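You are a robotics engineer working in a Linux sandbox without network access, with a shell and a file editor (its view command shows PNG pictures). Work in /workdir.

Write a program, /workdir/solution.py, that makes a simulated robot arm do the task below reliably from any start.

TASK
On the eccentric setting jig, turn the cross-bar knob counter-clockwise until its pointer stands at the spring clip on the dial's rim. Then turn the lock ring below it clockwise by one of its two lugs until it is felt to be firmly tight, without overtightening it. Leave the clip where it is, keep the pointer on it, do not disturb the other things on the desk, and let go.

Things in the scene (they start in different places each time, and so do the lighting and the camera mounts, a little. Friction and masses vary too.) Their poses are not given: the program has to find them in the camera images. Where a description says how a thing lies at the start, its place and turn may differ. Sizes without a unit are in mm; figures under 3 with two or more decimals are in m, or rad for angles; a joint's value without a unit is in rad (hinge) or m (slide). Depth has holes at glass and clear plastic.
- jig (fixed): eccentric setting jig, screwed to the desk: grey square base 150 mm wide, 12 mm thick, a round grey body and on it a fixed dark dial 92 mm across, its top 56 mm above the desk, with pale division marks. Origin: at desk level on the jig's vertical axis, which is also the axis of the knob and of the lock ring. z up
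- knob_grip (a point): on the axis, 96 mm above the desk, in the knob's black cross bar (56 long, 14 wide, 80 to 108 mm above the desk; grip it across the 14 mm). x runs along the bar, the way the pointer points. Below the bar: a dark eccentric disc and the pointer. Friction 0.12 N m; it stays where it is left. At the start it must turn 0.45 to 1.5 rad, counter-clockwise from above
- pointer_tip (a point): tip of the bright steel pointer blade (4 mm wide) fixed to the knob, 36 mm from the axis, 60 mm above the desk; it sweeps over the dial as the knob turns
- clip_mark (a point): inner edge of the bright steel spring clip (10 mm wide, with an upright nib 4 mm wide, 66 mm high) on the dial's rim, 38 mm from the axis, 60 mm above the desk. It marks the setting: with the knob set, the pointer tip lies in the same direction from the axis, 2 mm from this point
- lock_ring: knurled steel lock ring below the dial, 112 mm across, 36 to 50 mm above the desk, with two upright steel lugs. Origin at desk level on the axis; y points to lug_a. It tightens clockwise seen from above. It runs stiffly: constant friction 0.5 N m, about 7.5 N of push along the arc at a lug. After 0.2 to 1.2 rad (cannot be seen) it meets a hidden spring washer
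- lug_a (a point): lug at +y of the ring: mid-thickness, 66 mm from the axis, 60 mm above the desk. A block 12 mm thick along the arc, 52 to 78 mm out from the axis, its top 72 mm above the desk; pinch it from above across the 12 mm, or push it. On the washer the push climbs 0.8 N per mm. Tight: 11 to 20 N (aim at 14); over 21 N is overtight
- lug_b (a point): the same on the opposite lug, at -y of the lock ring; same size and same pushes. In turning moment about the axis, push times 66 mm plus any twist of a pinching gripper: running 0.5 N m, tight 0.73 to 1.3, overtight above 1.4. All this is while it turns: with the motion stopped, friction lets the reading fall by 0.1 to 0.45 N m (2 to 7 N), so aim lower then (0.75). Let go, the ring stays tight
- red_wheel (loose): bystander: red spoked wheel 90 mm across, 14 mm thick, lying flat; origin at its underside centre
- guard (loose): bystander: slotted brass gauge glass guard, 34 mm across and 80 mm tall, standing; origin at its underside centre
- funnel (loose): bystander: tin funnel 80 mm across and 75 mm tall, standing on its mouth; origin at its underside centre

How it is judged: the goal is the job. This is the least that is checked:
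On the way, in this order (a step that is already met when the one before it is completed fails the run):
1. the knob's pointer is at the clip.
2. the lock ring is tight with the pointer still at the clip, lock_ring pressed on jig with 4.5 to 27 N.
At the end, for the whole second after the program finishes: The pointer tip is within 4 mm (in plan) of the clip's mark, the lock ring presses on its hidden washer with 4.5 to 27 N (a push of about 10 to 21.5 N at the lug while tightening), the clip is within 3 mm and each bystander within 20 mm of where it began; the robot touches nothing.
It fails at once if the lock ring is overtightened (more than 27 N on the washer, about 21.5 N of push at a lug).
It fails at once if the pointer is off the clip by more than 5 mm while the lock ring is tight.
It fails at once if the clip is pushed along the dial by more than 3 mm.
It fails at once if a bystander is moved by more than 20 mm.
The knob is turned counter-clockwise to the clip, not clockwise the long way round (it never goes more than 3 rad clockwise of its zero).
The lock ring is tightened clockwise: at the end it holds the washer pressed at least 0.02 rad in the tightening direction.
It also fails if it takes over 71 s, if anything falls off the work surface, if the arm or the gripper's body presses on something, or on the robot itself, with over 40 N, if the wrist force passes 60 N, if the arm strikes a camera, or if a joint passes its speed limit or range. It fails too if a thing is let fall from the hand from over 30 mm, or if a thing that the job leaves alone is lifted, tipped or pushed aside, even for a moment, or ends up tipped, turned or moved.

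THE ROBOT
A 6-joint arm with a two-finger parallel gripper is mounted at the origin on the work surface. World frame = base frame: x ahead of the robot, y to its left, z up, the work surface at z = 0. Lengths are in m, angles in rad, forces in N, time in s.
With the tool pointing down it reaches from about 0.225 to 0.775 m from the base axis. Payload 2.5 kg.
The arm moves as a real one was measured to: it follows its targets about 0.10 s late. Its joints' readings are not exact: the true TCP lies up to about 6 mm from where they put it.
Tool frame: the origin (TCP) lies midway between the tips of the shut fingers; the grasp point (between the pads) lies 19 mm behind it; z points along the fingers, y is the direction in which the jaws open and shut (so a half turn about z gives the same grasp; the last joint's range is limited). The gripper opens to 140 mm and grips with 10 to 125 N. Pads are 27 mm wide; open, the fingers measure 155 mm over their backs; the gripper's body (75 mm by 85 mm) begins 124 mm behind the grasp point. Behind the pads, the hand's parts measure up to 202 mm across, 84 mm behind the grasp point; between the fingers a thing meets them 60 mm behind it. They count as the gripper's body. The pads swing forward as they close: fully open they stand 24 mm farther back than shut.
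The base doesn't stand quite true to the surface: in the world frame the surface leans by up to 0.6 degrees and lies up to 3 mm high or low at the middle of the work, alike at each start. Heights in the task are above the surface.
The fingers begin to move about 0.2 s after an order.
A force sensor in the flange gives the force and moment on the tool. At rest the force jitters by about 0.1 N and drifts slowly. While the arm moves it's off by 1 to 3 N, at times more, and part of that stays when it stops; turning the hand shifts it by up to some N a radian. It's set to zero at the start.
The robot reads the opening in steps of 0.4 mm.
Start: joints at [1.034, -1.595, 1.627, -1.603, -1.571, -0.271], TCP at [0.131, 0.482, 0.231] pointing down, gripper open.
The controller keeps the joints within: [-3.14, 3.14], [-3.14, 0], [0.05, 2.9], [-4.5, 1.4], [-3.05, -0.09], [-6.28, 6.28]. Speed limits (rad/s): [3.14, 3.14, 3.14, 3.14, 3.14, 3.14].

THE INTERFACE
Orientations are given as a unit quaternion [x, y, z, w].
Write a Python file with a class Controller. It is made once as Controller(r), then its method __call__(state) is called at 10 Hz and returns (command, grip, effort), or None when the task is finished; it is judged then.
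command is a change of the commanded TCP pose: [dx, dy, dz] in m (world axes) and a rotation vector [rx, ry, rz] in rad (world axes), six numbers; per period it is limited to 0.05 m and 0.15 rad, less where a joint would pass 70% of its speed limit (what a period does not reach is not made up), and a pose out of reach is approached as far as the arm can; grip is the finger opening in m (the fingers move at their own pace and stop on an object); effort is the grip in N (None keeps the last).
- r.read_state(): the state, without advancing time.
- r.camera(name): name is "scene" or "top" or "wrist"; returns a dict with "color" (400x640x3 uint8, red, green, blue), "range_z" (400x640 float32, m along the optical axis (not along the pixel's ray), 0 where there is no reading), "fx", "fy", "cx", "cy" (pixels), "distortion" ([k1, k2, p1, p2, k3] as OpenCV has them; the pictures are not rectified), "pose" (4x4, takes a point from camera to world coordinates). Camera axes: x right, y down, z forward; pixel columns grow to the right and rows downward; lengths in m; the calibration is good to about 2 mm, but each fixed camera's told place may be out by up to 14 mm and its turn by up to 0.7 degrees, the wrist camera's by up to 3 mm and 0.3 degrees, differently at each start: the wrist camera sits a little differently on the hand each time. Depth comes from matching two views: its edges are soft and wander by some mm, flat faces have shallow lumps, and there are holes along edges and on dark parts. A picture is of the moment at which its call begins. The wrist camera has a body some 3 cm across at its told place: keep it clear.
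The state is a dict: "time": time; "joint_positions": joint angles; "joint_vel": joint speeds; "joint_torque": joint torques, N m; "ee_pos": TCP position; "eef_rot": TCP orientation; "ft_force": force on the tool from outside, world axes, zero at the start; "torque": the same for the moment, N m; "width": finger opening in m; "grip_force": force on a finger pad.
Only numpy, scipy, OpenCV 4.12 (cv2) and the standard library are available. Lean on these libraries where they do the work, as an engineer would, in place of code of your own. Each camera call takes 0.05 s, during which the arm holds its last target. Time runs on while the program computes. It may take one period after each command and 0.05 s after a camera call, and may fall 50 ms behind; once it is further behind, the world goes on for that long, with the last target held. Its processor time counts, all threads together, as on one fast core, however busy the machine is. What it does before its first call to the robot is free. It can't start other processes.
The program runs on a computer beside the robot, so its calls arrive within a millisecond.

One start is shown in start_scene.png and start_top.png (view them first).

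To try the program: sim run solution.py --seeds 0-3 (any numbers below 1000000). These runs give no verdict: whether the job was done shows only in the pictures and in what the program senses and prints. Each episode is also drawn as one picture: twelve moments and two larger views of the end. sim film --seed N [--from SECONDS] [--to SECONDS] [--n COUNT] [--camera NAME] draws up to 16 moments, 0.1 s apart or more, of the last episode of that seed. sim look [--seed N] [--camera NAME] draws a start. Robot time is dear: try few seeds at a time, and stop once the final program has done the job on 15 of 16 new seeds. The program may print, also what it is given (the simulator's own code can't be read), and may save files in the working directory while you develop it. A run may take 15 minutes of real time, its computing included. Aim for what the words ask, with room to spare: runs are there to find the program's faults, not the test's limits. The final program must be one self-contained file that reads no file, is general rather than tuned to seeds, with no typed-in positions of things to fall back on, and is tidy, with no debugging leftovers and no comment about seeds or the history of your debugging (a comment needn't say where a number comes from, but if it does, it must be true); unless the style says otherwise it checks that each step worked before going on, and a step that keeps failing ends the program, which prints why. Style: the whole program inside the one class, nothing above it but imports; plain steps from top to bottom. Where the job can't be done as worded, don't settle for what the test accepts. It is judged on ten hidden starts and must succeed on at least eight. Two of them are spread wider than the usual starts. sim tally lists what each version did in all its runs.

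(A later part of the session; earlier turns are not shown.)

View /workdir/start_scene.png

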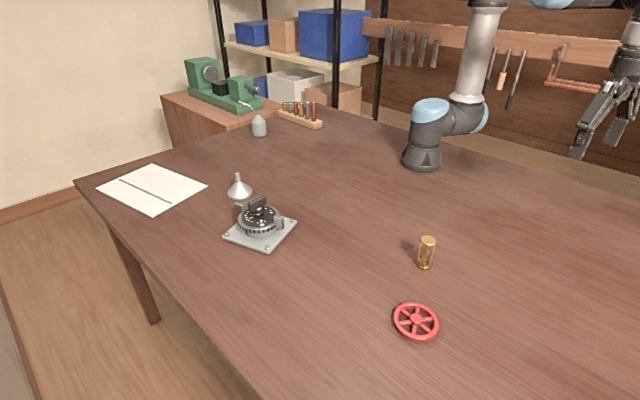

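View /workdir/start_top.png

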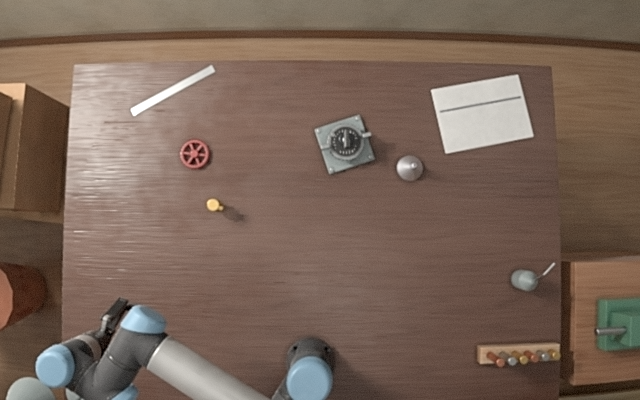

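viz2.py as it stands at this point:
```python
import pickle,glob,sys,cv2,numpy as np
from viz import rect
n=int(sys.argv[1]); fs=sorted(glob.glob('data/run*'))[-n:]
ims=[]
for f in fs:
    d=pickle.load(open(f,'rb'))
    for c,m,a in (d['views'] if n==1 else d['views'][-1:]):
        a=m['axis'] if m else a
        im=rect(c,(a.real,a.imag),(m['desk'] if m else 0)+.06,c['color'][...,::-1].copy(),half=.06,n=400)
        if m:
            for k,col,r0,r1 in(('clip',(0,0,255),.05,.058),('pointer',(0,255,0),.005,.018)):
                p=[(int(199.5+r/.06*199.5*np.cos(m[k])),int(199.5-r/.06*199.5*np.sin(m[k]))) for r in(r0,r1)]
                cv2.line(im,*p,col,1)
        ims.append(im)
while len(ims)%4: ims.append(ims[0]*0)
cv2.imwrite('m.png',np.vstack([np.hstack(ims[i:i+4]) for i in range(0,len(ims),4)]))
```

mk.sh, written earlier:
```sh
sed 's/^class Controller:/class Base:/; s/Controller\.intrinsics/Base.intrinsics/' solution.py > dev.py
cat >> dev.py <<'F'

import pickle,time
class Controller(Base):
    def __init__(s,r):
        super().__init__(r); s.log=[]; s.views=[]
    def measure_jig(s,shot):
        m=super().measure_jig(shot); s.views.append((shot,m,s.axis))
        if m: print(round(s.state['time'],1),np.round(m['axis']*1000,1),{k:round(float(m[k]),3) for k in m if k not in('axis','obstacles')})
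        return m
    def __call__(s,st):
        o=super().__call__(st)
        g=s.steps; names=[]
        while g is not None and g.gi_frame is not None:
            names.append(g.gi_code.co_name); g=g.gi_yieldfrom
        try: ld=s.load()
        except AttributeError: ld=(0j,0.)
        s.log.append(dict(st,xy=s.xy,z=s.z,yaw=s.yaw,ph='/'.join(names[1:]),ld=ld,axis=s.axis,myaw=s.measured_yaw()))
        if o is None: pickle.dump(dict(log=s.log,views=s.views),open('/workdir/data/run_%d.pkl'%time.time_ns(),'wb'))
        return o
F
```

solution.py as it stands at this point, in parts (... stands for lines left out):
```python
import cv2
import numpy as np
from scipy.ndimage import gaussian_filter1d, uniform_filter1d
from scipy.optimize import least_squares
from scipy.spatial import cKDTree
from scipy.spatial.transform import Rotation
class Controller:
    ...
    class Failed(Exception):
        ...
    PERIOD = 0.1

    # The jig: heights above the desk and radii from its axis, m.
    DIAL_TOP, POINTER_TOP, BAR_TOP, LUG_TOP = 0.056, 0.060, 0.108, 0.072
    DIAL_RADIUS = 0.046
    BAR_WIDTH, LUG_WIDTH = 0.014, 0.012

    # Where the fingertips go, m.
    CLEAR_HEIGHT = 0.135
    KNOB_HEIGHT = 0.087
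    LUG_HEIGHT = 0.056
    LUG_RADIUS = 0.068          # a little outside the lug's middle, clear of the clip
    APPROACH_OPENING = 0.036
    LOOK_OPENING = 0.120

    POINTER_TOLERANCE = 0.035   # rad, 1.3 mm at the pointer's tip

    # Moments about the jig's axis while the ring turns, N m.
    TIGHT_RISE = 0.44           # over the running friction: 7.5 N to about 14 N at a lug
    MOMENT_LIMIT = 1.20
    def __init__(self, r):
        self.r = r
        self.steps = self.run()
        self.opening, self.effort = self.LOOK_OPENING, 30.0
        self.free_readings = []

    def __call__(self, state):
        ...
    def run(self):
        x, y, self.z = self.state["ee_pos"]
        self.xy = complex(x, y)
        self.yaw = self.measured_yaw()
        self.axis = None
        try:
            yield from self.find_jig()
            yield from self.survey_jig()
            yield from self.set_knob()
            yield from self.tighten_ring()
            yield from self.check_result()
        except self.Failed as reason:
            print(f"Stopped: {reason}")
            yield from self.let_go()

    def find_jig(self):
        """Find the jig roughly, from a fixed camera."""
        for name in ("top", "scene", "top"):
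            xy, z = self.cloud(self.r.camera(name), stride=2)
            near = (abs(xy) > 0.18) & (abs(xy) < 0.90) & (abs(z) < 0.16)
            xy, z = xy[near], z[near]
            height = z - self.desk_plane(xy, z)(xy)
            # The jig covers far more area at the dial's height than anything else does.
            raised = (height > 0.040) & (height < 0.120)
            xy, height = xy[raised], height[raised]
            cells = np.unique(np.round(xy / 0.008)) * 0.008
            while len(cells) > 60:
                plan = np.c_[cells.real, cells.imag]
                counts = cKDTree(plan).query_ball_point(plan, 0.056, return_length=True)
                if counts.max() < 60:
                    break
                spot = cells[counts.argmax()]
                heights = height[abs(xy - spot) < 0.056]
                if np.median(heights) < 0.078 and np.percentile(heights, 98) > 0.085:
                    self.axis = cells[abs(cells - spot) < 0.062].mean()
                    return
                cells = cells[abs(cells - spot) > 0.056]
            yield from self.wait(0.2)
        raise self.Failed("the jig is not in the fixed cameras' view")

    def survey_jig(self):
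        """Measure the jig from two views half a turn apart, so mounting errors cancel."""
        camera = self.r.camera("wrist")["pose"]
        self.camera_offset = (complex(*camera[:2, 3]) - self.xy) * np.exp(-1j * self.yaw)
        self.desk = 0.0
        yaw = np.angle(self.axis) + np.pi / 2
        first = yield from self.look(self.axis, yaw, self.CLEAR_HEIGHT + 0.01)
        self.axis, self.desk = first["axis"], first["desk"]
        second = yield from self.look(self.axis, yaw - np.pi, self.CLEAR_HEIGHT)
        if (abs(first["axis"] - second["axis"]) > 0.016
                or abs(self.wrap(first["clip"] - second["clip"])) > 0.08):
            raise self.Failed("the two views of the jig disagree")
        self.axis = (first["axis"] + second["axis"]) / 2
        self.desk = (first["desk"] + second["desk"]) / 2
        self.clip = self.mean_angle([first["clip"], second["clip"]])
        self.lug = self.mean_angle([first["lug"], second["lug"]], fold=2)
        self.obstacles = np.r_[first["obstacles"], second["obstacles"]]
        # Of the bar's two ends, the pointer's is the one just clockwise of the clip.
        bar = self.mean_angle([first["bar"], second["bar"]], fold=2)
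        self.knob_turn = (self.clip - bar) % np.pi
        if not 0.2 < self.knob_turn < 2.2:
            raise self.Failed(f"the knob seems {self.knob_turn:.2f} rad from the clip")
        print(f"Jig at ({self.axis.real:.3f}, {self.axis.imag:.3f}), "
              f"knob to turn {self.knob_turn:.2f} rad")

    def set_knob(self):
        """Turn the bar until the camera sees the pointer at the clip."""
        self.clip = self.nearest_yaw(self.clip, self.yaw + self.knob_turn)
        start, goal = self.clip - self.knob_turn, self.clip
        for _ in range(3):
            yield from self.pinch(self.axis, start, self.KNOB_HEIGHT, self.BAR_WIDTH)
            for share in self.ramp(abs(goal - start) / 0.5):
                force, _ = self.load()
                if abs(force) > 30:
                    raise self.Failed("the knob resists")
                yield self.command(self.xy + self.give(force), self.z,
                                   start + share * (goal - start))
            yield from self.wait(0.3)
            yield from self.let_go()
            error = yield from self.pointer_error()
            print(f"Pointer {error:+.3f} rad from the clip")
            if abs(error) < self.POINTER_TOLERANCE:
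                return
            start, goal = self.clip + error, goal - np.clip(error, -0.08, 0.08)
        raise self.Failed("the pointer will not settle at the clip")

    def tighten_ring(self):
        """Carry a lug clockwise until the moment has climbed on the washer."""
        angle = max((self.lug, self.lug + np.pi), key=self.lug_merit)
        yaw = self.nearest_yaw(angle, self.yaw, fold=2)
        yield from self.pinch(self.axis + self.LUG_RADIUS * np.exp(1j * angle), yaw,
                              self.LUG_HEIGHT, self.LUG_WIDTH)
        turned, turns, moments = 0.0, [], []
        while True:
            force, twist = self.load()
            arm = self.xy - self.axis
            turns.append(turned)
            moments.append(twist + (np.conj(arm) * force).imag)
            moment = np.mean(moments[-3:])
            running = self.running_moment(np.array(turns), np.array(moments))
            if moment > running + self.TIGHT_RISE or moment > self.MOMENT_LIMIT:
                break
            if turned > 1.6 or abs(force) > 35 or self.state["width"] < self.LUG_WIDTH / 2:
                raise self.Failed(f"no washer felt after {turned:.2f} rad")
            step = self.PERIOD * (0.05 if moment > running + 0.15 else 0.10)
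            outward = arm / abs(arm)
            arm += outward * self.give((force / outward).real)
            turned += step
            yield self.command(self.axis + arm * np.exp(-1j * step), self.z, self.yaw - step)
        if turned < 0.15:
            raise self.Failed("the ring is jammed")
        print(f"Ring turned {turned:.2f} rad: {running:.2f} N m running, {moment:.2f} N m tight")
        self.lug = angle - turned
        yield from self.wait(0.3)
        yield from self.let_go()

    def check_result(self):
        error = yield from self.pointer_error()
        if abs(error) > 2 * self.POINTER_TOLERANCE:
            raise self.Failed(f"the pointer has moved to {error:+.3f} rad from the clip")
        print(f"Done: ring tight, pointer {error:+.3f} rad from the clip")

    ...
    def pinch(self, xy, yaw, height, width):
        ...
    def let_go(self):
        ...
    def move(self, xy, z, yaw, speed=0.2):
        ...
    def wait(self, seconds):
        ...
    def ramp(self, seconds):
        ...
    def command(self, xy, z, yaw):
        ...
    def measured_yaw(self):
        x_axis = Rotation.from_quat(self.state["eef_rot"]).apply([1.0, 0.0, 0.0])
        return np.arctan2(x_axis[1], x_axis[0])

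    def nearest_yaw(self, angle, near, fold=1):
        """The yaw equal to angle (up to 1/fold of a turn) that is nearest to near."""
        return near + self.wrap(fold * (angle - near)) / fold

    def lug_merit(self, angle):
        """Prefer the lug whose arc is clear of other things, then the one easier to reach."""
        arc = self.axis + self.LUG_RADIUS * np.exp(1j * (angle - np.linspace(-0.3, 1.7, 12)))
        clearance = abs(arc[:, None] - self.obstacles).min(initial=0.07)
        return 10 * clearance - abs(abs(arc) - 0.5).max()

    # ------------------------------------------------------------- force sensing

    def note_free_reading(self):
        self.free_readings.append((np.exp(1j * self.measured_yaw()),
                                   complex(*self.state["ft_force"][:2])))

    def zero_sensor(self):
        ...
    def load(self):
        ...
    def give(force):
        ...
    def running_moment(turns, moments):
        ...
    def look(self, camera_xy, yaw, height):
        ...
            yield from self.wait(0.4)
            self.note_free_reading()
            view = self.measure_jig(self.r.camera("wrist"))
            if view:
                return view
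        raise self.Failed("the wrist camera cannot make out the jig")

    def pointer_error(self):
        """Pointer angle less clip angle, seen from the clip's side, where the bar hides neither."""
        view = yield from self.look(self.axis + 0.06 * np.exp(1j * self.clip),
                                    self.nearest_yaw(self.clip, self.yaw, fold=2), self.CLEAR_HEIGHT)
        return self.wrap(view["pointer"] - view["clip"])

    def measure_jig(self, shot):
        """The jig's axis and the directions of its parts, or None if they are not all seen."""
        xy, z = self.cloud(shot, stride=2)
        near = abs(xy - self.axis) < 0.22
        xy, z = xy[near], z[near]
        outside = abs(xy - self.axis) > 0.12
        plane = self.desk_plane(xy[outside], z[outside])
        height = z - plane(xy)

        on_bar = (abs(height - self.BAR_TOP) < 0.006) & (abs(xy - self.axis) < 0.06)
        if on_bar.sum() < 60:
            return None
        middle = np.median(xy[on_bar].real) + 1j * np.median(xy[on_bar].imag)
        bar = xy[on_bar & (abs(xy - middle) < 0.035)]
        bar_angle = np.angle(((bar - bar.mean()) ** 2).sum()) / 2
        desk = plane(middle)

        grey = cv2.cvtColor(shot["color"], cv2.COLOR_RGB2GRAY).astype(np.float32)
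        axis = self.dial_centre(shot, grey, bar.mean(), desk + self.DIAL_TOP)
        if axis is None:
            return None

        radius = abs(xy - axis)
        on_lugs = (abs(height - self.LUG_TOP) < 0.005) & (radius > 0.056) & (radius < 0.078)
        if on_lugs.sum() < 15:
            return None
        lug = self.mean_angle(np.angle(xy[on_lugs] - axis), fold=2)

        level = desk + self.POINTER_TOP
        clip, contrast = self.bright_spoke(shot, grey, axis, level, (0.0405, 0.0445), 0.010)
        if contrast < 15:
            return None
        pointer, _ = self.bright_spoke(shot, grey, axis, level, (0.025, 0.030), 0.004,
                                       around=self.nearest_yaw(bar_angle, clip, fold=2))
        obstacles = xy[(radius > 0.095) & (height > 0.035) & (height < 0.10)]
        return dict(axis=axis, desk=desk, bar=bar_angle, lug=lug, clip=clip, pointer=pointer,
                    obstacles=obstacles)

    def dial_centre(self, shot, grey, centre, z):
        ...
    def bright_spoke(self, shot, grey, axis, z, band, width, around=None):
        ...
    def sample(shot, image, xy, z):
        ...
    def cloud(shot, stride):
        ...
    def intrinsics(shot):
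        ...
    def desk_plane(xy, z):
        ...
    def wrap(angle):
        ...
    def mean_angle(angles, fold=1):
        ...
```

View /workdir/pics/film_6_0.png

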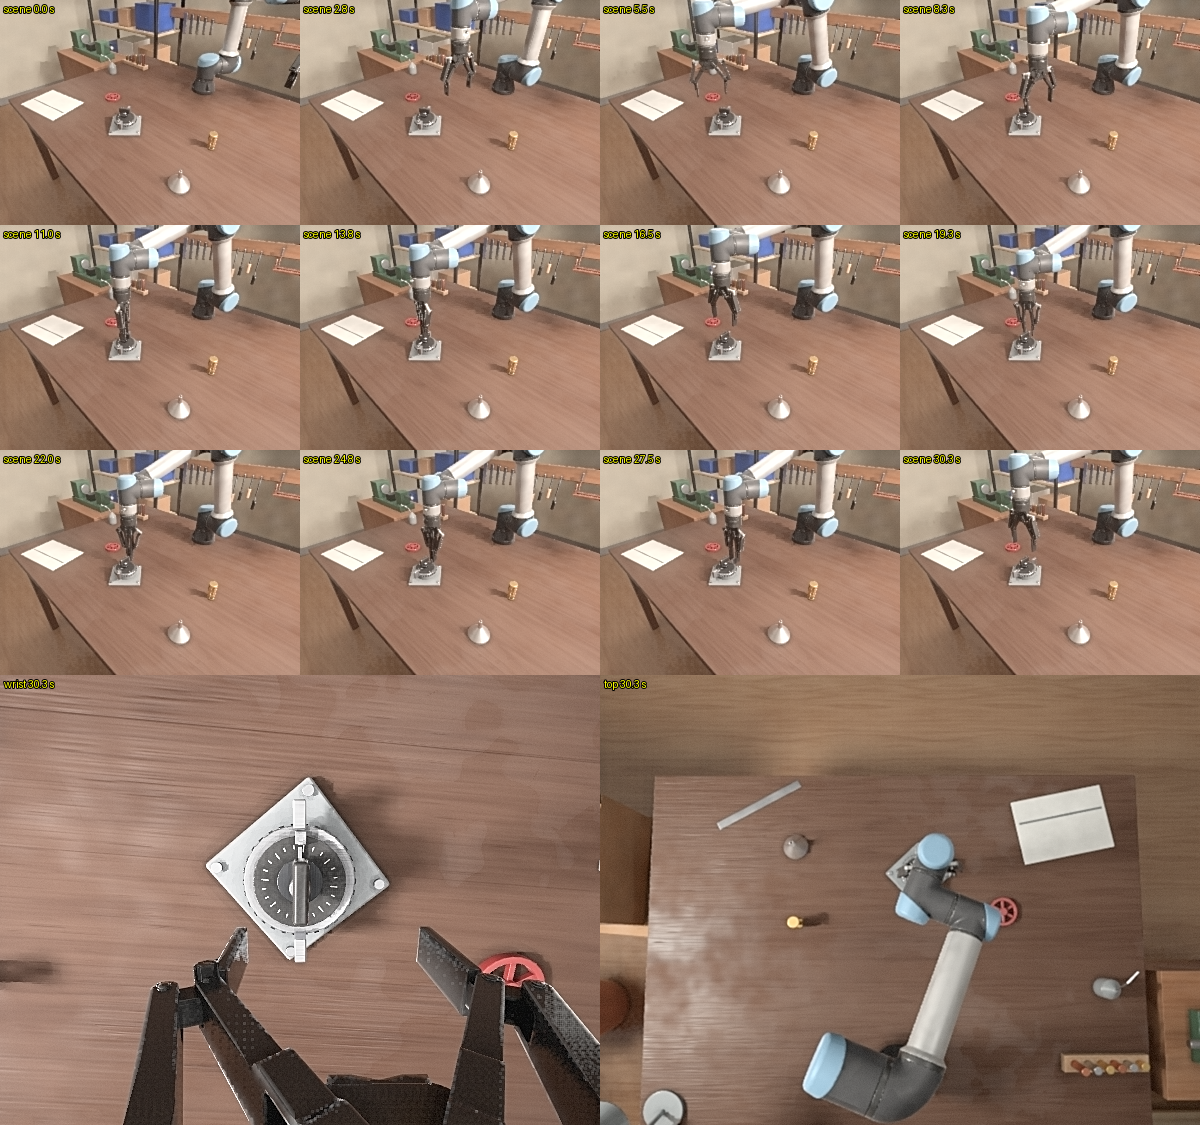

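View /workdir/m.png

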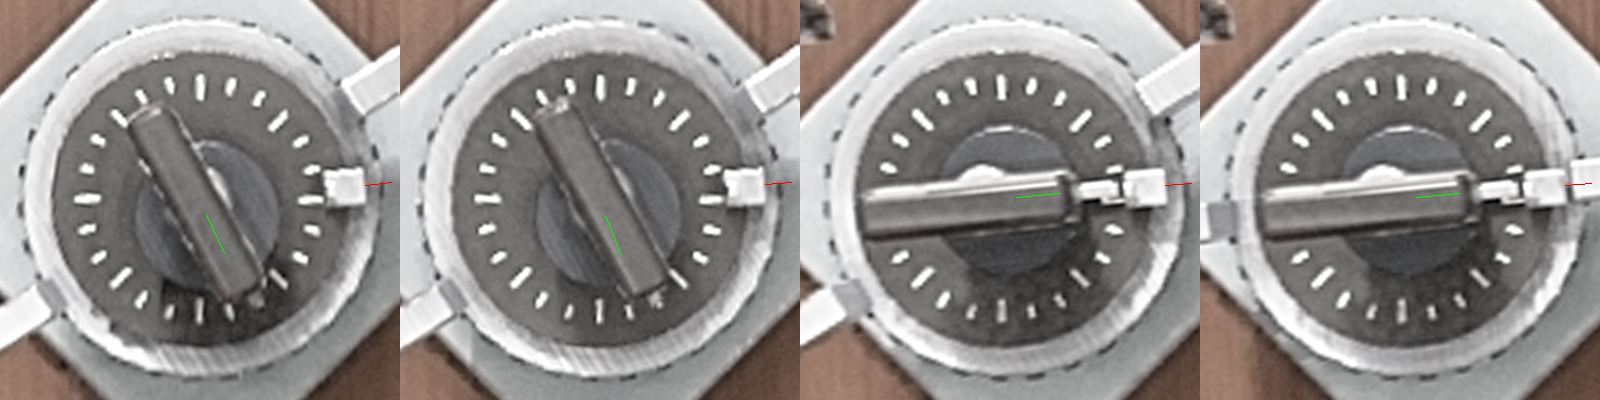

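```bash
cd /workdir; python3 - <<'E'
s=open('solution.py').read()
def rep(a,b):
    global s
    assert s.count(a)==1,a
    s=s.replace(a,b)
rep('''            yield from self.survey_jig()
            yield from self.set_knob()
            yield from self.tighten_ring()
''','''            yield from self.survey_jig()
            yield from self.with_retry(self.set_knob)
            yield from self.with_retry(self.tighten_ring)
''')
rep('''        self.axis = None
        try:''','''        camera_xy = complex(*self.r.camera("wrist")["pose"][:2, 3])
        self.camera_offset = (camera_xy - self.xy) * np.exp(-1j * self.yaw)
        try:''')
rep('''        camera = self.r.camera("wrist")["pose"]
        self.camera_offset = (complex(*camera[:2, 3]) - self.xy) * np.exp(-1j * self.yaw)
        self.desk = 0.0
''','')
rep('''        self.free_readings = []
''','''        self.axis, self.desk = None, 0.0
        self.free_readings = []
''')
rep('''    def find_jig(self):''','''    def with_retry(self, step):
        """Run a step; if it fails, measure the jig afresh and run it once more."""
        try:
            yield from step()
        except self.Failed as reason:
            print(f"Trying again: {reason}")
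            yield from self.let_go()
            yield from self.survey_jig()
            yield from step()

    def find_jig(self):''')
rep('''        self.clip = self.mean_angle([first["clip"], second["clip"]])
''','''        # Yaws are kept near the jig's bearing, which keeps the last joint within its range.
        self.clip = self.nearest_yaw(self.mean_angle([first["clip"], second["clip"]]),
                                     np.angle(self.axis))
''')
rep('''        self.knob_turn = (self.clip - bar) % np.pi
        if not 0.2 < self.knob_turn < 2.2:
            raise self.Failed(f"the knob seems {self.knob_turn:.2f} rad from the clip")
''','''        self.knob_turn = self.clip - self.nearest_yaw(bar, self.clip - 1.0, fold=2)
''')
rep('''        self.clip = self.nearest_yaw(self.clip, self.yaw + self.knob_turn)
        start, goal = self.clip - self.knob_turn, self.clip
''','''        turn = self.knob_turn
''')
rep('''            yield from self.pinch(self.axis, start, self.KNOB_HEIGHT, self.BAR_WIDTH)
            for share in self.ramp(abs(goal - start) / 0.5):''','''            start = self.clip - turn
            yield from self.pinch(self.axis, start, self.KNOB_HEIGHT, self.BAR_WIDTH)
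            for share in self.ramp(abs(turn) / 0.5):''')
rep('''self.z,
                                   start + share * (goal - start))''','''self.z, start + share * turn)''')
rep('''            error = yield from self.pointer_error()
            print(f"Pointer {error:+.3f} rad from the clip")
            if abs(error) < self.POINTER_TOLERANCE:
                return
            start, goal = self.clip + error, goal - np.clip(error, -0.08, 0.08)
''','''            view = yield from self.look_from_clip_side()
            turn = self.wrap(view["clip"] - view["pointer"])
            print(f"Pointer {-turn:+.3f} rad from the clip")
            if abs(turn) < self.POINTER_TOLERANCE:
                return
''')
rep('''        yaw = self.nearest_yaw(angle, self.yaw, fold=2)
''','''        yaw = self.nearest_yaw(angle, (self.yaw + np.angle(self.axis)) / 2, fold=2)
''')
rep('''        error = yield from self.pointer_error()
        if abs(error) > 2 * self.POINTER_TOLERANCE:
''','''        """See that the ring has stayed where it was left and the pointer is still at the clip."""
        view = yield from self.look_from_clip_side()
        slack = self.nearest_yaw(view["lug"], self.lug, fold=2) - self.lug
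        if abs(slack) > 0.09:
            raise self.Failed(f"the ring stands {slack:+.3f} rad from where the hand left it")
        error = self.wrap(view["pointer"] - view["clip"])
        if abs(error) > 2 * self.POINTER_TOLERANCE:
''')
a=s.index('    def pointer_error'); b=s.index('    def measure_jig')
s=s[:a]+'''    def look_from_clip_side(self):
        """From here the bar hides neither the clip nor a pointer that stands near it."""
        place = self.axis + 0.06 * np.exp(1j * self.clip)
        return (yield from self.look(place, self.clip, self.CLEAR_HEIGHT))

'''+s[b:]
rep('''        pointer, _ = self.bright_spoke(shot, grey, axis, level, (0.025, 0.030), 0.004,
                                       around=self.nearest_yaw(bar_angle, clip, fold=2))
''','''        # The bar gives the pointer's direction; the blade itself refines it when it shows.
        pointer = self.nearest_yaw(bar_angle, clip - 1.0, fold=2)
        blade, contrast = self.bright_spoke(shot, grey, axis, level, (0.025, 0.030), 0.004, pointer)
        if contrast > 30 and abs(self.wrap(blade - pointer)) < 0.06:
            pointer = self.mean_angle([pointer, blade])
''')
rep('LUG_RADIUS = 0.068','LUG_RADIUS = 0.069')
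open('solution.py','w').write(s)
E
python3 - <<'E'
import pickle,glob,numpy as np
from solution import Controller
for f in sorted(glob.glob('/workdir/data/start*')):
    d=pickle.load(open(f,'rb'))
    for n in('top','scene'):
        class R:
            def camera(s,_): return d[n]
        c=Controller(R()); list(c.find_jig()); print(n,c.axis)
E
cat > summ.py <<'E'
import pickle,glob,sys,numpy as np,cv2
fs=sorted(glob.glob('data/run*'))[-int(sys.argv[1]):]
ims=[]
for f in fs:
    d=pickle.load(open(f,'rb')); L=d['log']
    T=[l for l in L if l['ph']=='with_retry/tighten_ring']
    im=np.full((250,400,3),255,'u1')
    if T:
        M=np.array([l['ld'][1]+(np.conj(l['xy']-l['axis'])*l['ld'][0]).imag for l in T]); y=T[0]['yaw']-np.array([l['yaw'] for l in T])
        i=max(k for k,l in enumerate(L) if 'tighten_ring/let_go/move' in l['ph']); l=L[i-6]
        z=l['ld'][1]+(np.conj(l['xy']-l['axis'])*l['ld'][0]).imag
        r=[abs(l['xy']-l['axis'])*1000 for l in T]
        v=[m for _,m,_ in d['views'] if m]
        slack=(2*(v[-1]['lug']-T[-1]['yaw'])+np.pi)%(2*np.pi)/2-np.pi/2
        j6=[l['joint_positions'][5] for l in L]
        print(f"Mmax {M.max():.2f} zero after {z:+.2f} r {min(r):.1f}-{max(r):.1f} Fmax {max(abs(l['ld'][0]) for l in T):.1f} slack {slack:.3f} j6 {min(j6):.1f} {max(j6):.1f} w {T[-1]['width']*1000:.1f}")
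        for h in(.5,.73,1.3): cv2.line(im,(0,int(250-h*170)),(400,int(250-h*170)),(200,200,200))
        cv2.polylines(im,[np.c_[y*260,250-M*170].astype('i4')],False,(255,0,0))
    ims.append(im)
while len(ims)%4: ims.append(ims[0]*0)
cv2.imwrite('m2.png',np.vstack([np.hstack(ims[i:i+4]) for i in range(0,len(ims),4)]))
E
sh mk.sh; sim run dev.py --seeds 1-4; python3 summ.py 4; python3 viz2.py 4; python3 -c "
import cv2,numpy as np; cv2.imwrite('m.png',np.vstack([cv2.imread('m.png'),cv2.imread('m2.png')]))"
```

View /workdir/m.png

```text
top (0.5535675675675675+0.016270270270270275j)
scene (0.5791858407079645+0.006017699115044248j)
top (0.6220281690140844-0.07047887323943662j)
scene (0.6213818181818179-0.06014545454545456j)
seed 1: ran (34.8 s)
  peaks (forces smoothed over 0.04 s; joint_speed as a share of its limit): {'wrist_N': 6.49, 'joint_speed': 0.51}
  printed:
    4.1 (558.1-1.4j) {'desk': -0.002, 'bar': 0.14, 'lug': -1.356, 'clip': 0.86, 'pointer': 0.14}
    7.8 (564.6+1.5j) {'desk': -0.003, 'bar': 0.12, 'lug': -1.354, 'clip': 0.857, 'pointer': 0.12}
    Jig at (0.561, 0.000), knob to turn 0.73 rad
    16.0 (558.6+0.8j) {'desk': -0.002, 'bar': 0.862, 'lug': -1.359, 'clip': 0.857, 'pointer': 0.853}
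    Pointer -0.004 rad from the clip
    Ring turned 0.90 rad: 0.63 N m running, 1.08 N m tight
    33.5 (558.6+0.9j) {'desk': -0.002, 'bar': 0.865, 'lug': 0.922, 'clip': 0.857, 'pointer': 0.855}
    Done: ring tight, pointer -0.003 rad from the clip
seed 2: ran (31.6 s)
  peaks (forces smoothed over 0.04 s; joint_speed as a share of its limit): {'wrist_N': 6.56, 'joint_speed': 0.56}
  printed:
    3.8 (466.1+51.2j) {'desk': -0.004, 'bar': -0.492, 'lug': 1.37, 'clip': 0.689, 'pointer': -0.492}
    7.5 (466.1+55.8j) {'desk': -0.005, 'bar': -0.492, 'lug': 1.366, 'clip': 0.689, 'pointer': -0.492}
    Jig at (0.466, 0.053), knob to turn 1.18 rad
    15.8 (464.5+51.7j) {'desk': -0.004, 'bar': 0.692, 'lug': 1.369, 'clip': 0.689, 'pointer': 0.696}
    Pointer +0.007 rad from the clip
    Ring turned 0.66 rad: 0.51 N m running, 0.96 N m tight
    30.2 (464.5+51.8j) {'desk': -0.004, 'bar': 0.725, 'lug': 0.747, 'clip': 0.689, 'pointer': 0.711}
    Done: ring tight, pointer +0.022 rad from the clip
seed 3: ran (34.9 s)
  peaks (forces smoothed over 0.04 s; joint_speed as a share of its limit): {'wrist_N': 6.4, 'joint_speed': 0.53}
  printed:
    4.0 (452.1-19.2j) {'desk': -0.0, 'bar': -0.159, 'lug': 1.465, 'clip': 0.5, 'pointer': -0.159}
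    7.7 (455.2-19.3j) {'desk': -0.001, 'bar': -0.168, 'lug': 1.468, 'clip': 0.5, 'pointer': -0.168}
    Jig at (0.454, -0.019), knob to turn 0.66 rad
    15.6 (453.6-18.6j) {'desk': -0.001, 'bar': 0.517, 'lug': 1.463, 'clip': 0.502, 'pointer': 0.517}
    Pointer +0.015 rad from the clip
    Ring turned 0.97 rad: 0.54 N m running, 0.99 N m tight
    33.5 (453.6-18.5j) {'desk': -0.001, 'bar': 0.499, 'lug': 0.543, 'clip': 0.5, 'pointer': 0.506}
    Done: ring tight, pointer +0.006 rad from the clip
seed 4: ran (32.9 s)
  peaks (forces smoothed over 0.04 s; joint_speed as a share of its limit): {'wrist_N': 7.47, 'joint_speed': 0.53}
  printed:
    4.0 (624.3+109.1j) {'desk': -0.006, 'bar': -0.235, 'lug': 1.176, 'clip': 0.541, 'pointer': -0.235}
    7.7 (627.5+109j) {'desk': -0.007, 'bar': -0.239, 'lug': 1.176, 'clip': 0.539, 'pointer': -0.239}
    Jig at (0.626, 0.109), knob to turn 0.78 rad
    15.5 (625.5+109.5j) {'desk': -0.007, 'bar': 0.548, 'lug': 1.183, 'clip': 0.539, 'pointer': 0.555}
    Pointer +0.016 rad from the clip
    Ring turned 0.81 rad: 0.56 N m running, 1.00 N m tight
    31.6 (625.4+109.4j) {'desk': -0.007, 'bar': 0.56, 'lug': 0.417, 'clip': 0.539, 'pointer': 0.559}
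    Done: ring tight, pointer +0.021 rad from the clip
seed 1 drawn, picture: /workdir/pics/film_10_1.png
seed 2 drawn, picture: /workdir/pics/film_10_2.png
seed 3 drawn, picture: /workdir/pics/film_10_3.png
seed 4 drawn, picture: /workdir/pics/film_10_4.png
4 run
Mmax 0.96 zero after -0.03 r 69.0-69.0 Fmax 4.9 slack 0.034 j6 -2.0 1.5 w 10.2
Mmax 1.09 zero after +0.13 r 69.0-69.0 Fmax 5.0 slack 0.035 j6 -1.9 1.4 w 10.2
Mmax 0.97 zero after +0.02 r 69.0-69.0 Fmax 4.8 slack 0.041 j6 -2.0 1.5 w 10.2
Mmax 1.02 zero after +0.02 r 69.0-69.3 Fmax 5.1 slack 0.046 j6 -1.9 1.5 w 10.6
```

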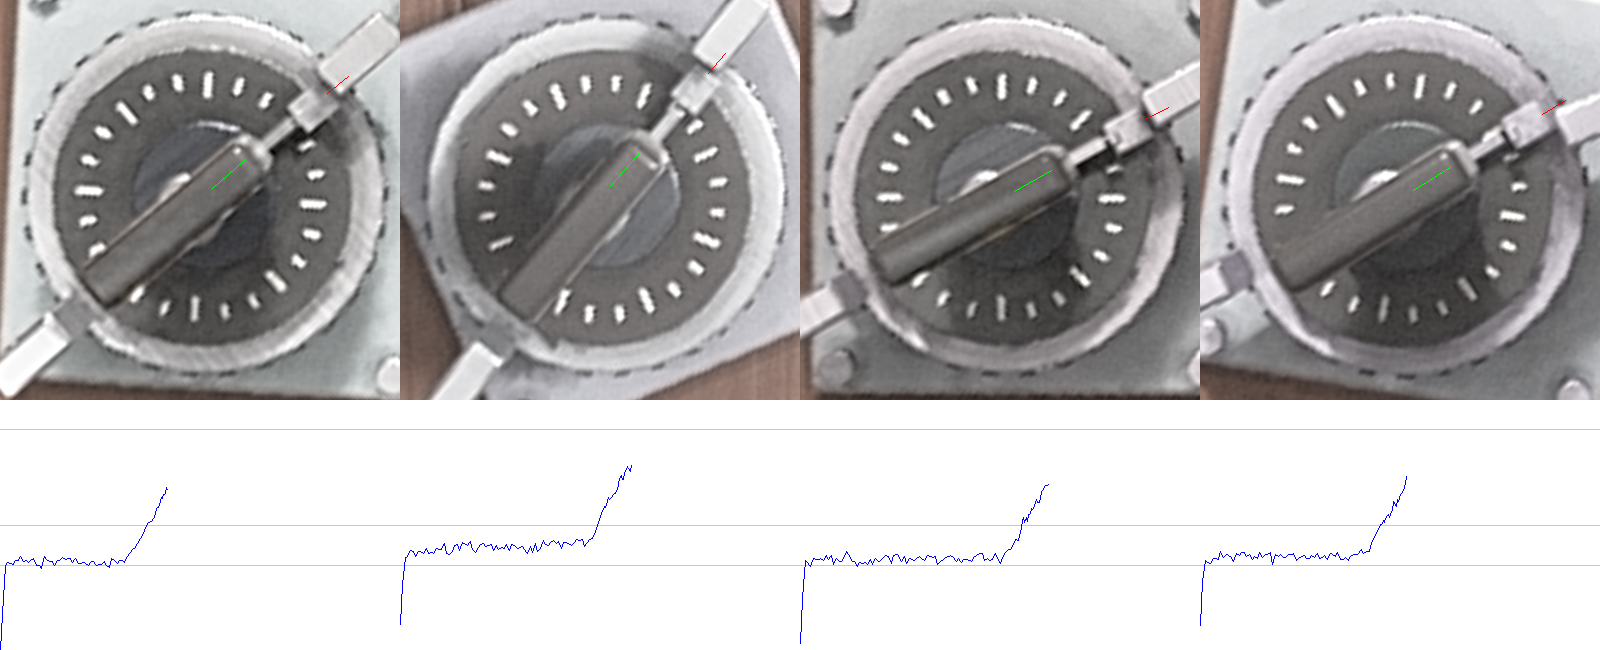

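```bash
cd /workdir; python3 - <<'E'
s=open('solution.py').read()
def rep(a,b):
    global s
    assert s.count(a)==1,a
    s=s.replace(a,b)
rep('''        self.obstacles = np.r_[first["obstacles"], second["obstacles"]]
''','')
rep('''        obstacles = xy[(radius > 0.095) & (height > 0.035) & (height < 0.10)]
''','')
rep(''', pointer=pointer,
                    obstacles=obstacles)''',''', pointer=pointer)''')
a=s.index('    def lug_merit'); b=s.index('    # ------------------------------------------------------------- force')
s=s[:a]+'''    def lug_merit(self, angle):
        """Prefer a lug whose arc is in easy reach, and then one that stays away from the clip."""
        arc = angle - np.linspace(-0.2, 1.4, 12)
        reach = abs(self.axis + self.LUG_RADIUS * np.exp(1j * arc))
        overreach = max(0.0, reach.max() - 0.74, 0.28 - reach.min())
        return abs(self.wrap(arc - self.clip)).min() - 200 * overreach

'''+s[b:]
rep('''            turn = self.wrap(view["clip"] - view["pointer"])
''','''            self.clip = self.nearest_yaw(view["clip"], self.clip)
            turn = self.wrap(self.clip - view["pointer"])
''')
rep('''    # Where the fingertips go, m.''','''    # Where the fingertips go and how far they open, m.''')
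open('solution.py','w').write(s)
E
sh mk.sh; sed 's/^class Controller(Base)/class Logged(Base)/' dev.py > fault.py; cat >> fault.py <<'E'
class Controller(Logged):
    n=0
    def survey_jig(s):
        yield from super().survey_jig()
        s.n+=1
        if s.n==1: s.clip-=0.12; s.knob_turn-=0.12; s.lug+=0.7
E
sim run fault.py --seeds 5; python3 summ.py 1; cat solution.py; awk 'length>100' solution.py
```

```text
seed 5: ran (52.95 s)
  peaks (forces smoothed over 0.04 s; joint_speed as a share of its limit): {'wrist_N': 6.46, 'joint_speed': 0.51}
  printed:
    4.6 (631.1-54j) {'desk': -0.003, 'bar': -0.94, 'lug': 1.015, 'clip': 0.511, 'pointer': -0.94}
    8.2 (631.4-58.1j) {'desk': -0.004, 'bar': -0.946, 'lug': 1.017, 'clip': 0.513, 'pointer': -0.946}
    Jig at (0.631, -0.056), knob to turn 1.45 rad
    16.8 (633.6-55.5j) {'desk': -0.003, 'bar': 0.397, 'lug': 1.013, 'clip': 0.513, 'pointer': 0.395}
    Pointer -0.118 rad from the clip
    22.8 (633.5-55.2j) {'desk': -0.003, 'bar': 0.528, 'lug': 1.015, 'clip': 0.513, 'pointer': 0.519}
    Pointer +0.006 rad from the clip
    Trying again: the fingers closed to 0.0000 m, not 0.012 m
    29.9 (630.9-54.3j) {'desk': -0.003, 'bar': 0.5, 'lug': 1.015, 'clip': 0.515, 'pointer': 0.5}
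    33.5 (631.3-58.5j) {'desk': -0.004, 'bar': 0.503, 'lug': 1.017, 'clip': 0.515, 'pointer': 0.503}
    Jig at (0.631, -0.056), knob to turn 0.01 rad
    Ring turned 0.70 rad: 0.54 N m running, 1.00 N m tight
    51.6 (633.6-55.1j) {'desk': -0.003, 'bar': 0.511, 'lug': 0.351, 'clip': 0.508, 'pointer': 0.513}
    Done: ring tight, pointer +0.005 rad from the clip
seed 5 drawn, picture: /workdir/pics/film_11_5.png
1 run
Mmax 0.99 zero after +0.06 r 69.0-69.0 Fmax 6.6 slack 0.035 j6 -2.1 2.4 w 10.2
import cv2
import numpy as np
from scipy.ndimage import gaussian_filter1d, uniform_filter1d
from scipy.optimize import least_squares
from scipy.spatial import cKDTree
from scipy.spatial.transform import Rotation


class Controller:
    """Sets the jig's knob to the clip, then tightens the lock ring by feel.

    Places and forces in plan are complex numbers, x + iy. The tool points down
    throughout, and its yaw is the direction of its x axis.
    """

    class Failed(Exception):
        """A step did not work; the message says why."""

    PERIOD = 0.1

    # The jig: heights above the desk and radii from its axis, m.
    DIAL_TOP, POINTER_TOP, BAR_TOP, LUG_TOP = 0.056, 0.060, 0.108, 0.072
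    DIAL_RADIUS = 0.046
    BAR_WIDTH, LUG_WIDTH = 0.014, 0.012

    # Where the fingertips go and how far they open, m.
    CLEAR_HEIGHT = 0.135
    KNOB_HEIGHT = 0.087
    LUG_HEIGHT = 0.056
    LUG_RADIUS = 0.069          # a little outside the lug's middle, clear of the clip
    APPROACH_OPENING = 0.036
    LOOK_OPENING = 0.120

    POINTER_TOLERANCE = 0.035   # rad, 1.3 mm at the pointer's tip

    # Moments about the jig's axis while the ring turns, N m.
    TIGHT_RISE = 0.44           # over the running friction: 7.5 N to about 14 N at a lug
    MOMENT_LIMIT = 1.20

    def __init__(self, r):
        self.r = r
        self.steps = self.run()
        self.opening, self.effort = self.LOOK_OPENING, 30.0
        self.axis, self.desk = None, 0.0
        self.free_readings = []

    def __call__(self, state):
        self.state = state
        return next(self.steps, None)

    # ------------------------------------------------------------------ the job

    def run(self):
        x, y, self.z = self.state["ee_pos"]
        self.xy = complex(x, y)
        self.yaw = self.measured_yaw()
        camera_xy = complex(*self.r.camera("wrist")["pose"][:2, 3])
        self.camera_offset = (camera_xy - self.xy) * np.exp(-1j * self.yaw)
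        try:
            yield from self.find_jig()
            yield from self.survey_jig()
            yield from self.with_retry(self.set_knob)
            yield from self.with_retry(self.tighten_ring)
            yield from self.check_result()
        except self.Failed as reason:
            print(f"Stopped: {reason}")
            yield from self.let_go()

    def with_retry(self, step):
        """Run a step; if it fails, measure the jig afresh and run it once more."""
        try:
            yield from step()
        except self.Failed as reason:
            print(f"Trying again: {reason}")
            yield from self.let_go()
            yield from self.survey_jig()
            yield from step()

    def find_jig(self):
        """Find the jig roughly, from a fixed camera."""
        for name in ("top", "scene", "top"):
            xy, z = self.cloud(self.r.camera(name), stride=2)
            near = (abs(xy) > 0.18) & (abs(xy) < 0.90) & (abs(z) < 0.16)
            xy, z = xy[near], z[near]
            height = z - self.desk_plane(xy, z)(xy)
            # The jig covers far more area at the dial's height than anything else does.
            raised = (height > 0.040) & (height < 0.120)
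            xy, height = xy[raised], height[raised]
            cells = np.unique(np.round(xy / 0.008)) * 0.008
            while len(cells) > 60:
                plan = np.c_[cells.real, cells.imag]
                counts = cKDTree(plan).query_ball_point(plan, 0.056, return_length=True)
                if counts.max() < 60:
                    break
                spot = cells[counts.argmax()]
                heights = height[abs(xy - spot) < 0.056]
                if np.median(heights) < 0.078 and np.percentile(heights, 98) > 0.085:
                    self.axis = cells[abs(cells - spot) < 0.062].mean()
                    return
                cells = cells[abs(cells - spot) > 0.056]
            yield from self.wait(0.2)
        raise self.Failed("the jig is not in the fixed cameras' view")

    def survey_jig(self):
        """Measure the jig from two views half a turn apart, so mounting errors cancel."""
        yaw = np.angle(self.axis) + np.pi / 2
        first = yield from self.look(self.axis, yaw, self.CLEAR_HEIGHT + 0.01)
        self.axis, self.desk = first["axis"], first["desk"]
        second = yield from self.look(self.axis, yaw - np.pi, self.CLEAR_HEIGHT)
        if (abs(first["axis"] - second["axis"]) > 0.016
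                or abs(self.wrap(first["clip"] - second["clip"])) > 0.08):
            raise self.Failed("the two views of the jig disagree")
        self.axis = (first["axis"] + second["axis"]) / 2
        self.desk = (first["desk"] + second["desk"]) / 2
        # Yaws are kept near the jig's bearing, which keeps the last joint within its range.
        self.clip = self.nearest_yaw(self.mean_angle([first["clip"], second["clip"]]),
                                     np.angle(self.axis))
        self.lug = self.mean_angle([first["lug"], second["lug"]], fold=2)
        # Of the bar's two ends, the pointer's is the one just clockwise of the clip.
        bar = self.mean_angle([first["bar"], second["bar"]], fold=2)
        self.knob_turn = self.clip - self.nearest_yaw(bar, self.clip - 1.0, fold=2)
        print(f"Jig at ({self.axis.real:.3f}, {self.axis.imag:.3f}), "
              f"knob to turn {self.knob_turn:.2f} rad")

    def set_knob(self):
        """Turn the bar until the camera sees the pointer at the clip."""
        turn = self.knob_turn
        for _ in range(3):
            start = self.clip - turn
            yield from self.pinch(self.axis, start, self.KNOB_HEIGHT, self.BAR_WIDTH)
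            for share in self.ramp(abs(turn) / 0.5):
                force, _ = self.load()
                if abs(force) > 30:
                    raise self.Failed("the knob resists")
                yield self.command(self.xy + self.give(force), self.z, start + share * turn)
            yield from self.wait(0.3)
            yield from self.let_go()
            view = yield from self.look_from_clip_side()
            self.clip = self.nearest_yaw(view["clip"], self.clip)
            turn = self.wrap(self.clip - view["pointer"])
            print(f"Pointer {-turn:+.3f} rad from the clip")
            if abs(turn) < self.POINTER_TOLERANCE:
                return
        raise self.Failed("the pointer will not settle at the clip")

    def tighten_ring(self):
        """Carry a lug clockwise until the moment has climbed on the washer."""
        angle = max((self.lug, self.lug + np.pi), key=self.lug_merit)
        yaw = self.nearest_yaw(angle, (self.yaw + np.angle(self.axis)) / 2, fold=2)
        yield from self.pinch(self.axis + self.LUG_RADIUS * np.exp(1j * angle), yaw,
                              self.LUG_HEIGHT, self.LUG_WIDTH)
        turned, turns, moments = 0.0, [], []
        while True:
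            force, twist = self.load()
            arm = self.xy - self.axis
            turns.append(turned)
            moments.append(twist + (np.conj(arm) * force).imag)
            moment = np.mean(moments[-3:])
            running = self.running_moment(np.array(turns), np.array(moments))
            if moment > running + self.TIGHT_RISE or moment > self.MOMENT_LIMIT:
                break
            if turned > 1.6 or abs(force) > 35 or self.state["width"] < self.LUG_WIDTH / 2:
                raise self.Failed(f"no washer felt after {turned:.2f} rad")
            step = self.PERIOD * (0.05 if moment > running + 0.15 else 0.10)
            outward = arm / abs(arm)
            arm += outward * self.give((force / outward).real)
            turned += step
            yield self.command(self.axis + arm * np.exp(-1j * step), self.z, self.yaw - step)
        if turned < 0.15:
            raise self.Failed("the ring is jammed")
        print(f"Ring turned {turned:.2f} rad: {running:.2f} N m running, {moment:.2f} N m tight")
        self.lug = angle - turned
        yield from self.wait(0.3)
        yield from self.let_go()

    def check_result(self):
        """See that the ring has stayed where it was left and the pointer is still at the clip."""
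        view = yield from self.look_from_clip_side()
        slack = self.nearest_yaw(view["lug"], self.lug, fold=2) - self.lug
        if abs(slack) > 0.09:
            raise self.Failed(f"the ring stands {slack:+.3f} rad from where the hand left it")
        error = self.wrap(view["pointer"] - view["clip"])
        if abs(error) > 2 * self.POINTER_TOLERANCE:
            raise self.Failed(f"the pointer has moved to {error:+.3f} rad from the clip")
        print(f"Done: ring tight, pointer {error:+.3f} rad from the clip")

    # ------------------------------------------------------------- hand and arm

    def pinch(self, xy, yaw, height, width):
        """Come down over a part and grip it, centring the hand on it by feel."""
        self.opening = self.APPROACH_OPENING
        yield from self.move(xy, self.desk + self.CLEAR_HEIGHT, yaw)
        for _ in range(20):
            if self.state["width"] < self.APPROACH_OPENING + 0.004:
                break
            yield from self.wait(self.PERIOD)
        yield from self.wait(0.2)
        top, bottom, unloaded = self.z, self.desk + height, self.state["ft_force"][2]
        for share in self.ramp((top - bottom) / 0.04):
            if self.state["ft_force"][2] - unloaded > 8:
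                raise self.Failed("the fingers met something on the way down")
            yield self.command(xy, top + share * (bottom - top), yaw)
        yield from self.wait(0.3)
        self.zero_sensor()
        self.opening = 0.0
        across = 1j * np.exp(1j * yaw)
        for _ in range(14):
            force, _ = self.load()
            yield self.command(self.xy + across * self.give((force / across).real), self.z, yaw)
        if abs(self.state["width"] - width) > 0.005:
            raise self.Failed(f"the fingers closed to {self.state['width']:.4f} m, not {width} m")

    def let_go(self):
        self.opening = max(self.opening, self.APPROACH_OPENING)
        for _ in range(15):
            if self.state["width"] > self.APPROACH_OPENING - 0.006:
                break
            yield from self.wait(self.PERIOD)
        if self.z < self.desk + self.CLEAR_HEIGHT:
            yield from self.move(self.xy, self.desk + self.CLEAR_HEIGHT, self.yaw, speed=0.1)

    def move(self, xy, z, yaw, speed=0.2):
        xy0, z0, yaw0 = self.xy, self.z, self.yaw
        distance = np.hypot(abs(xy - xy0), z - z0)
        for share in self.ramp(max(distance / speed, abs(yaw - yaw0) / 1.0)):
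            yield self.command(xy0 + share * (xy - xy0), z0 + share * (z - z0),
                               yaw0 + share * (yaw - yaw0))

    def wait(self, seconds):
        for _ in range(round(seconds / self.PERIOD)):
            yield self.command(self.xy, self.z, self.yaw)

    def ramp(self, seconds):
        """Shares of a smooth move, one for each period."""
        count = max(3, int(np.ceil(seconds / self.PERIOD)))
        return (1 - np.cos(np.pi * np.arange(1, count + 1) / count)) / 2

    def command(self, xy, z, yaw):
        shift = xy - self.xy
        change = np.array([shift.real, shift.imag, z - self.z, 0.0, 0.0, yaw - self.yaw])
        self.xy, self.z, self.yaw = xy, z, yaw
        return change, self.opening, self.effort

    def measured_yaw(self):
        x_axis = Rotation.from_quat(self.state["eef_rot"]).apply([1.0, 0.0, 0.0])
        return np.arctan2(x_axis[1], x_axis[0])

    def nearest_yaw(self, angle, near, fold=1):
        """The yaw equal to angle (up to 1/fold of a turn) that is nearest to near."""
        return near + self.wrap(fold * (angle - near)) / fold

    def lug_merit(self, angle):
        """Prefer a lug whose arc is in easy reach, and then one that stays away from the clip."""
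        arc = angle - np.linspace(-0.2, 1.4, 12)
        reach = abs(self.axis + self.LUG_RADIUS * np.exp(1j * arc))
        overreach = max(0.0, reach.max() - 0.74, 0.28 - reach.min())
        return abs(self.wrap(arc - self.clip)).min() - 200 * overreach

    # ------------------------------------------------------------- force sensing

    def note_free_reading(self):
        self.free_readings.append((np.exp(1j * self.measured_yaw()),
                                   complex(*self.state["ft_force"][:2])))

    def zero_sensor(self):
        """Zero with the hand free, and fit the part of the offset that turns with the hand."""
        self.note_free_reading()
        headings, forces = np.array(self.free_readings).T
        self.turning_offset = np.linalg.lstsq(
            np.c_[headings, np.ones(len(headings))], forces, rcond=None)[0][0]
        self.fixed_offset = forces[-1] - self.turning_offset * headings[-1]
        self.twist_offset = self.state["torque"][2]

    def load(self):
        """The force in plan and the moment about the tool's axis."""
        offset = self.fixed_offset + self.turning_offset * np.exp(1j * self.measured_yaw())
        return (complex(*self.state["ft_force"][:2]) - offset,
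                self.state["torque"][2] - self.twist_offset)

    @staticmethod
    def give(force):
        """How far the hand yields in one period to a force of over 1.5 N."""
        size = abs(force)
        return force / max(size, 1e-9) * np.clip(2e-5 * (size - 1.5), 0.0, 3e-4)

    @staticmethod
    def running_moment(turns, moments):
        """The ring's friction, from the stretch after the start and before any recent climb."""
        steady = (turns > 0.08) & (turns < max(0.20, turns[-1] - 0.16))
        if steady.sum() < 5:
            return 0.5
        return np.clip(np.median(moments[steady][-20:]), 0.30, 0.75)

    # -------------------------------------------------------------------- vision

    def look(self, camera_xy, yaw, height):
        """Bring the wrist camera over a place and measure the jig from there."""
        self.opening = self.LOOK_OPENING
        yield from self.move(camera_xy - self.camera_offset * np.exp(1j * yaw),
                             self.desk + height, yaw)
        for _ in range(3):
            yield from self.wait(0.4)
            self.note_free_reading()
            view = self.measure_jig(self.r.camera("wrist"))
            if view:
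                return view
        raise self.Failed("the wrist camera cannot make out the jig")

    def look_from_clip_side(self):
        """From here the bar hides neither the clip nor a pointer that stands near it."""
        place = self.axis + 0.06 * np.exp(1j * self.clip)
        return (yield from self.look(place, self.clip, self.CLEAR_HEIGHT))

    def measure_jig(self, shot):
        """The jig's axis and the directions of its parts, or None if they are not all seen."""
        xy, z = self.cloud(shot, stride=2)
        near = abs(xy - self.axis) < 0.22
        xy, z = xy[near], z[near]
        outside = abs(xy - self.axis) > 0.12
        plane = self.desk_plane(xy[outside], z[outside])
        height = z - plane(xy)

        on_bar = (abs(height - self.BAR_TOP) < 0.006) & (abs(xy - self.axis) < 0.06)
        if on_bar.sum() < 60:
            return None
        middle = np.median(xy[on_bar].real) + 1j * np.median(xy[on_bar].imag)
        bar = xy[on_bar & (abs(xy - middle) < 0.035)]
        bar_angle = np.angle(((bar - bar.mean()) ** 2).sum()) / 2
        desk = plane(middle)

        grey = cv2.cvtColor(shot["color"], cv2.COLOR_RGB2GRAY).astype(np.float32)
        axis = self.dial_centre(shot, grey, bar.mean(), desk + self.DIAL_TOP)
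        if axis is None:
            return None

        radius = abs(xy - axis)
        on_lugs = (abs(height - self.LUG_TOP) < 0.005) & (radius > 0.056) & (radius < 0.078)
        if on_lugs.sum() < 15:
            return None
        lug = self.mean_angle(np.angle(xy[on_lugs] - axis), fold=2)

        level = desk + self.POINTER_TOP
        clip, contrast = self.bright_spoke(shot, grey, axis, level, (0.0405, 0.0445), 0.010)
        if contrast < 15:
            return None
        # The bar gives the pointer's direction; the blade itself refines it when it shows.
        pointer = self.nearest_yaw(bar_angle, clip - 1.0, fold=2)
        blade, contrast = self.bright_spoke(shot, grey, axis, level, (0.025, 0.030), 0.004, pointer)
        if contrast > 30 and abs(self.wrap(blade - pointer)) < 0.06:
            pointer = self.mean_angle([pointer, blade])
        return dict(axis=axis, desk=desk, bar=bar_angle, lug=lug, clip=clip, pointer=pointer)

    def dial_centre(self, shot, grey, centre, z):
        """Fit a circle to the edge between the dark dial and the steel ring around it."""
        spokes = np.exp(2j * np.pi * np.arange(120) / 120)
        for reach in (0.005, 0.002):
            radii = self.DIAL_RADIUS + np.arange(-reach, reach, 0.0002)
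            profile = self.sample(shot, grey, centre + spokes[:, None] * radii, z)
            edge = centre + spokes * radii[gaussian_filter1d(profile, 3, order=1).argmax(axis=1)]
            fit = least_squares(lambda p: 1000 * abs(edge - centre - (p[0] + 1j * p[1]) / 1000) - p[2],
                                [0.0, 0.0, 1000 * self.DIAL_RADIUS], loss="cauchy", f_scale=0.4)
            centre = centre + complex(*fit.x[:2]) / 1000
        return centre if np.mean(abs(fit.fun) < 0.8) > 0.5 else None

    def bright_spoke(self, shot, grey, axis, z, band, width, around=None):
        """Direction and contrast of a bright radial strip of a given width on the dark dial."""
        angles = np.linspace(-np.pi, np.pi, 1440, endpoint=False)
        points = axis + np.exp(1j * angles)[:, None] * np.linspace(*band, 7)
        brightness = self.sample(shot, grey, points, z).mean(axis=1)
        span = int(width / np.mean(band) / (angles[1] - angles[0])) | 1
        inside = uniform_filter1d(brightness, span, mode="wrap")
        contrast = inside - np.maximum(np.roll(inside, span), np.roll(inside, -span))
        allowed = True if around is None else abs(self.wrap(angles - around)) < 0.15
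        peak = np.where(allowed, contrast, -np.inf).argmax()
        # The strip's middle lies midway between its rising and its falling edge.
        slope = gaussian_filter1d(brightness, 3, order=1, mode="wrap")
        reach = np.arange(span)
        rise = reach[slope[(peak - reach) % len(angles)].argmax()]
        fall = reach[slope[(peak + reach) % len(angles)].argmin()]
        return angles[peak] + (fall - rise) / 2 * (angles[1] - angles[0]), contrast[peak]

    @staticmethod
    def sample(shot, image, xy, z):
        """The image's values at world points of height z."""
        world = np.stack([xy.real, xy.imag, np.full(xy.shape, z)], axis=-1)
        local = (world - shot["pose"][:3, 3]) @ shot["pose"][:3, :3]
        pixels = cv2.projectPoints(local.reshape(-1, 3), np.zeros(3), np.zeros(3),
                                   Controller.intrinsics(shot), shot["distortion"])[0]
        return cv2.remap(image, pixels.reshape(*xy.shape, 2).astype(np.float32), None, cv2.INTER_LINEAR)

    @staticmethod
    def cloud(shot, stride):
        """World points of a depth picture, as places in plan and their z."""
        depth = shot["range_z"][::stride, ::stride]
        rows, columns = np.nonzero(depth)
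        pixels = stride * np.c_[columns, rows].astype(np.float32)
        rays = cv2.undistortPoints(pixels[:, None], Controller.intrinsics(shot), shot["distortion"])
        local = np.c_[rays[:, 0], np.ones(len(rows))] * depth[rows, columns][:, None]
        world = local @ shot["pose"][:3, :3].T + shot["pose"][:3, 3]
        return world[:, 0] + 1j * world[:, 1], world[:, 2]

    @staticmethod
    def intrinsics(shot):
        return np.array([[shot["fx"], 0, shot["cx"]], [0, shot["fy"], shot["cy"]], [0, 0, 1]])

    @staticmethod
    def desk_plane(xy, z):
        """Fit the desk's surface; returns its z as a function of place."""
        terms, z = np.c_[xy.real, xy.imag, np.ones(len(z))][::5], z[::5]
        fit = np.zeros(3)
        for band in (0.04, 0.015, 0.008, 0.005):
            on_desk = abs(z - terms @ fit) < band
            fit = np.linalg.lstsq(terms[on_desk], z[on_desk], rcond=None)[0]
        return lambda place: fit[0] * place.real + fit[1] * place.imag + fit[2]

    @staticmethod
    def wrap(angle):
        return (angle + np.pi) % (2 * np.pi) - np.pi

    @staticmethod
    def mean_angle(angles, fold=1):
        """Mean direction of something that looks the same fold times in a turn."""
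        return np.angle(np.exp(1j * fold * np.asarray(angles)).sum()) / fold
            fit = least_squares(lambda p: 1000 * abs(edge - centre - (p[0] + 1j * p[1]) / 1000) - p[2],
        return cv2.remap(image, pixels.reshape(*xy.shape, 2).astype(np.float32), None, cv2.INTER_LINEAR)
```

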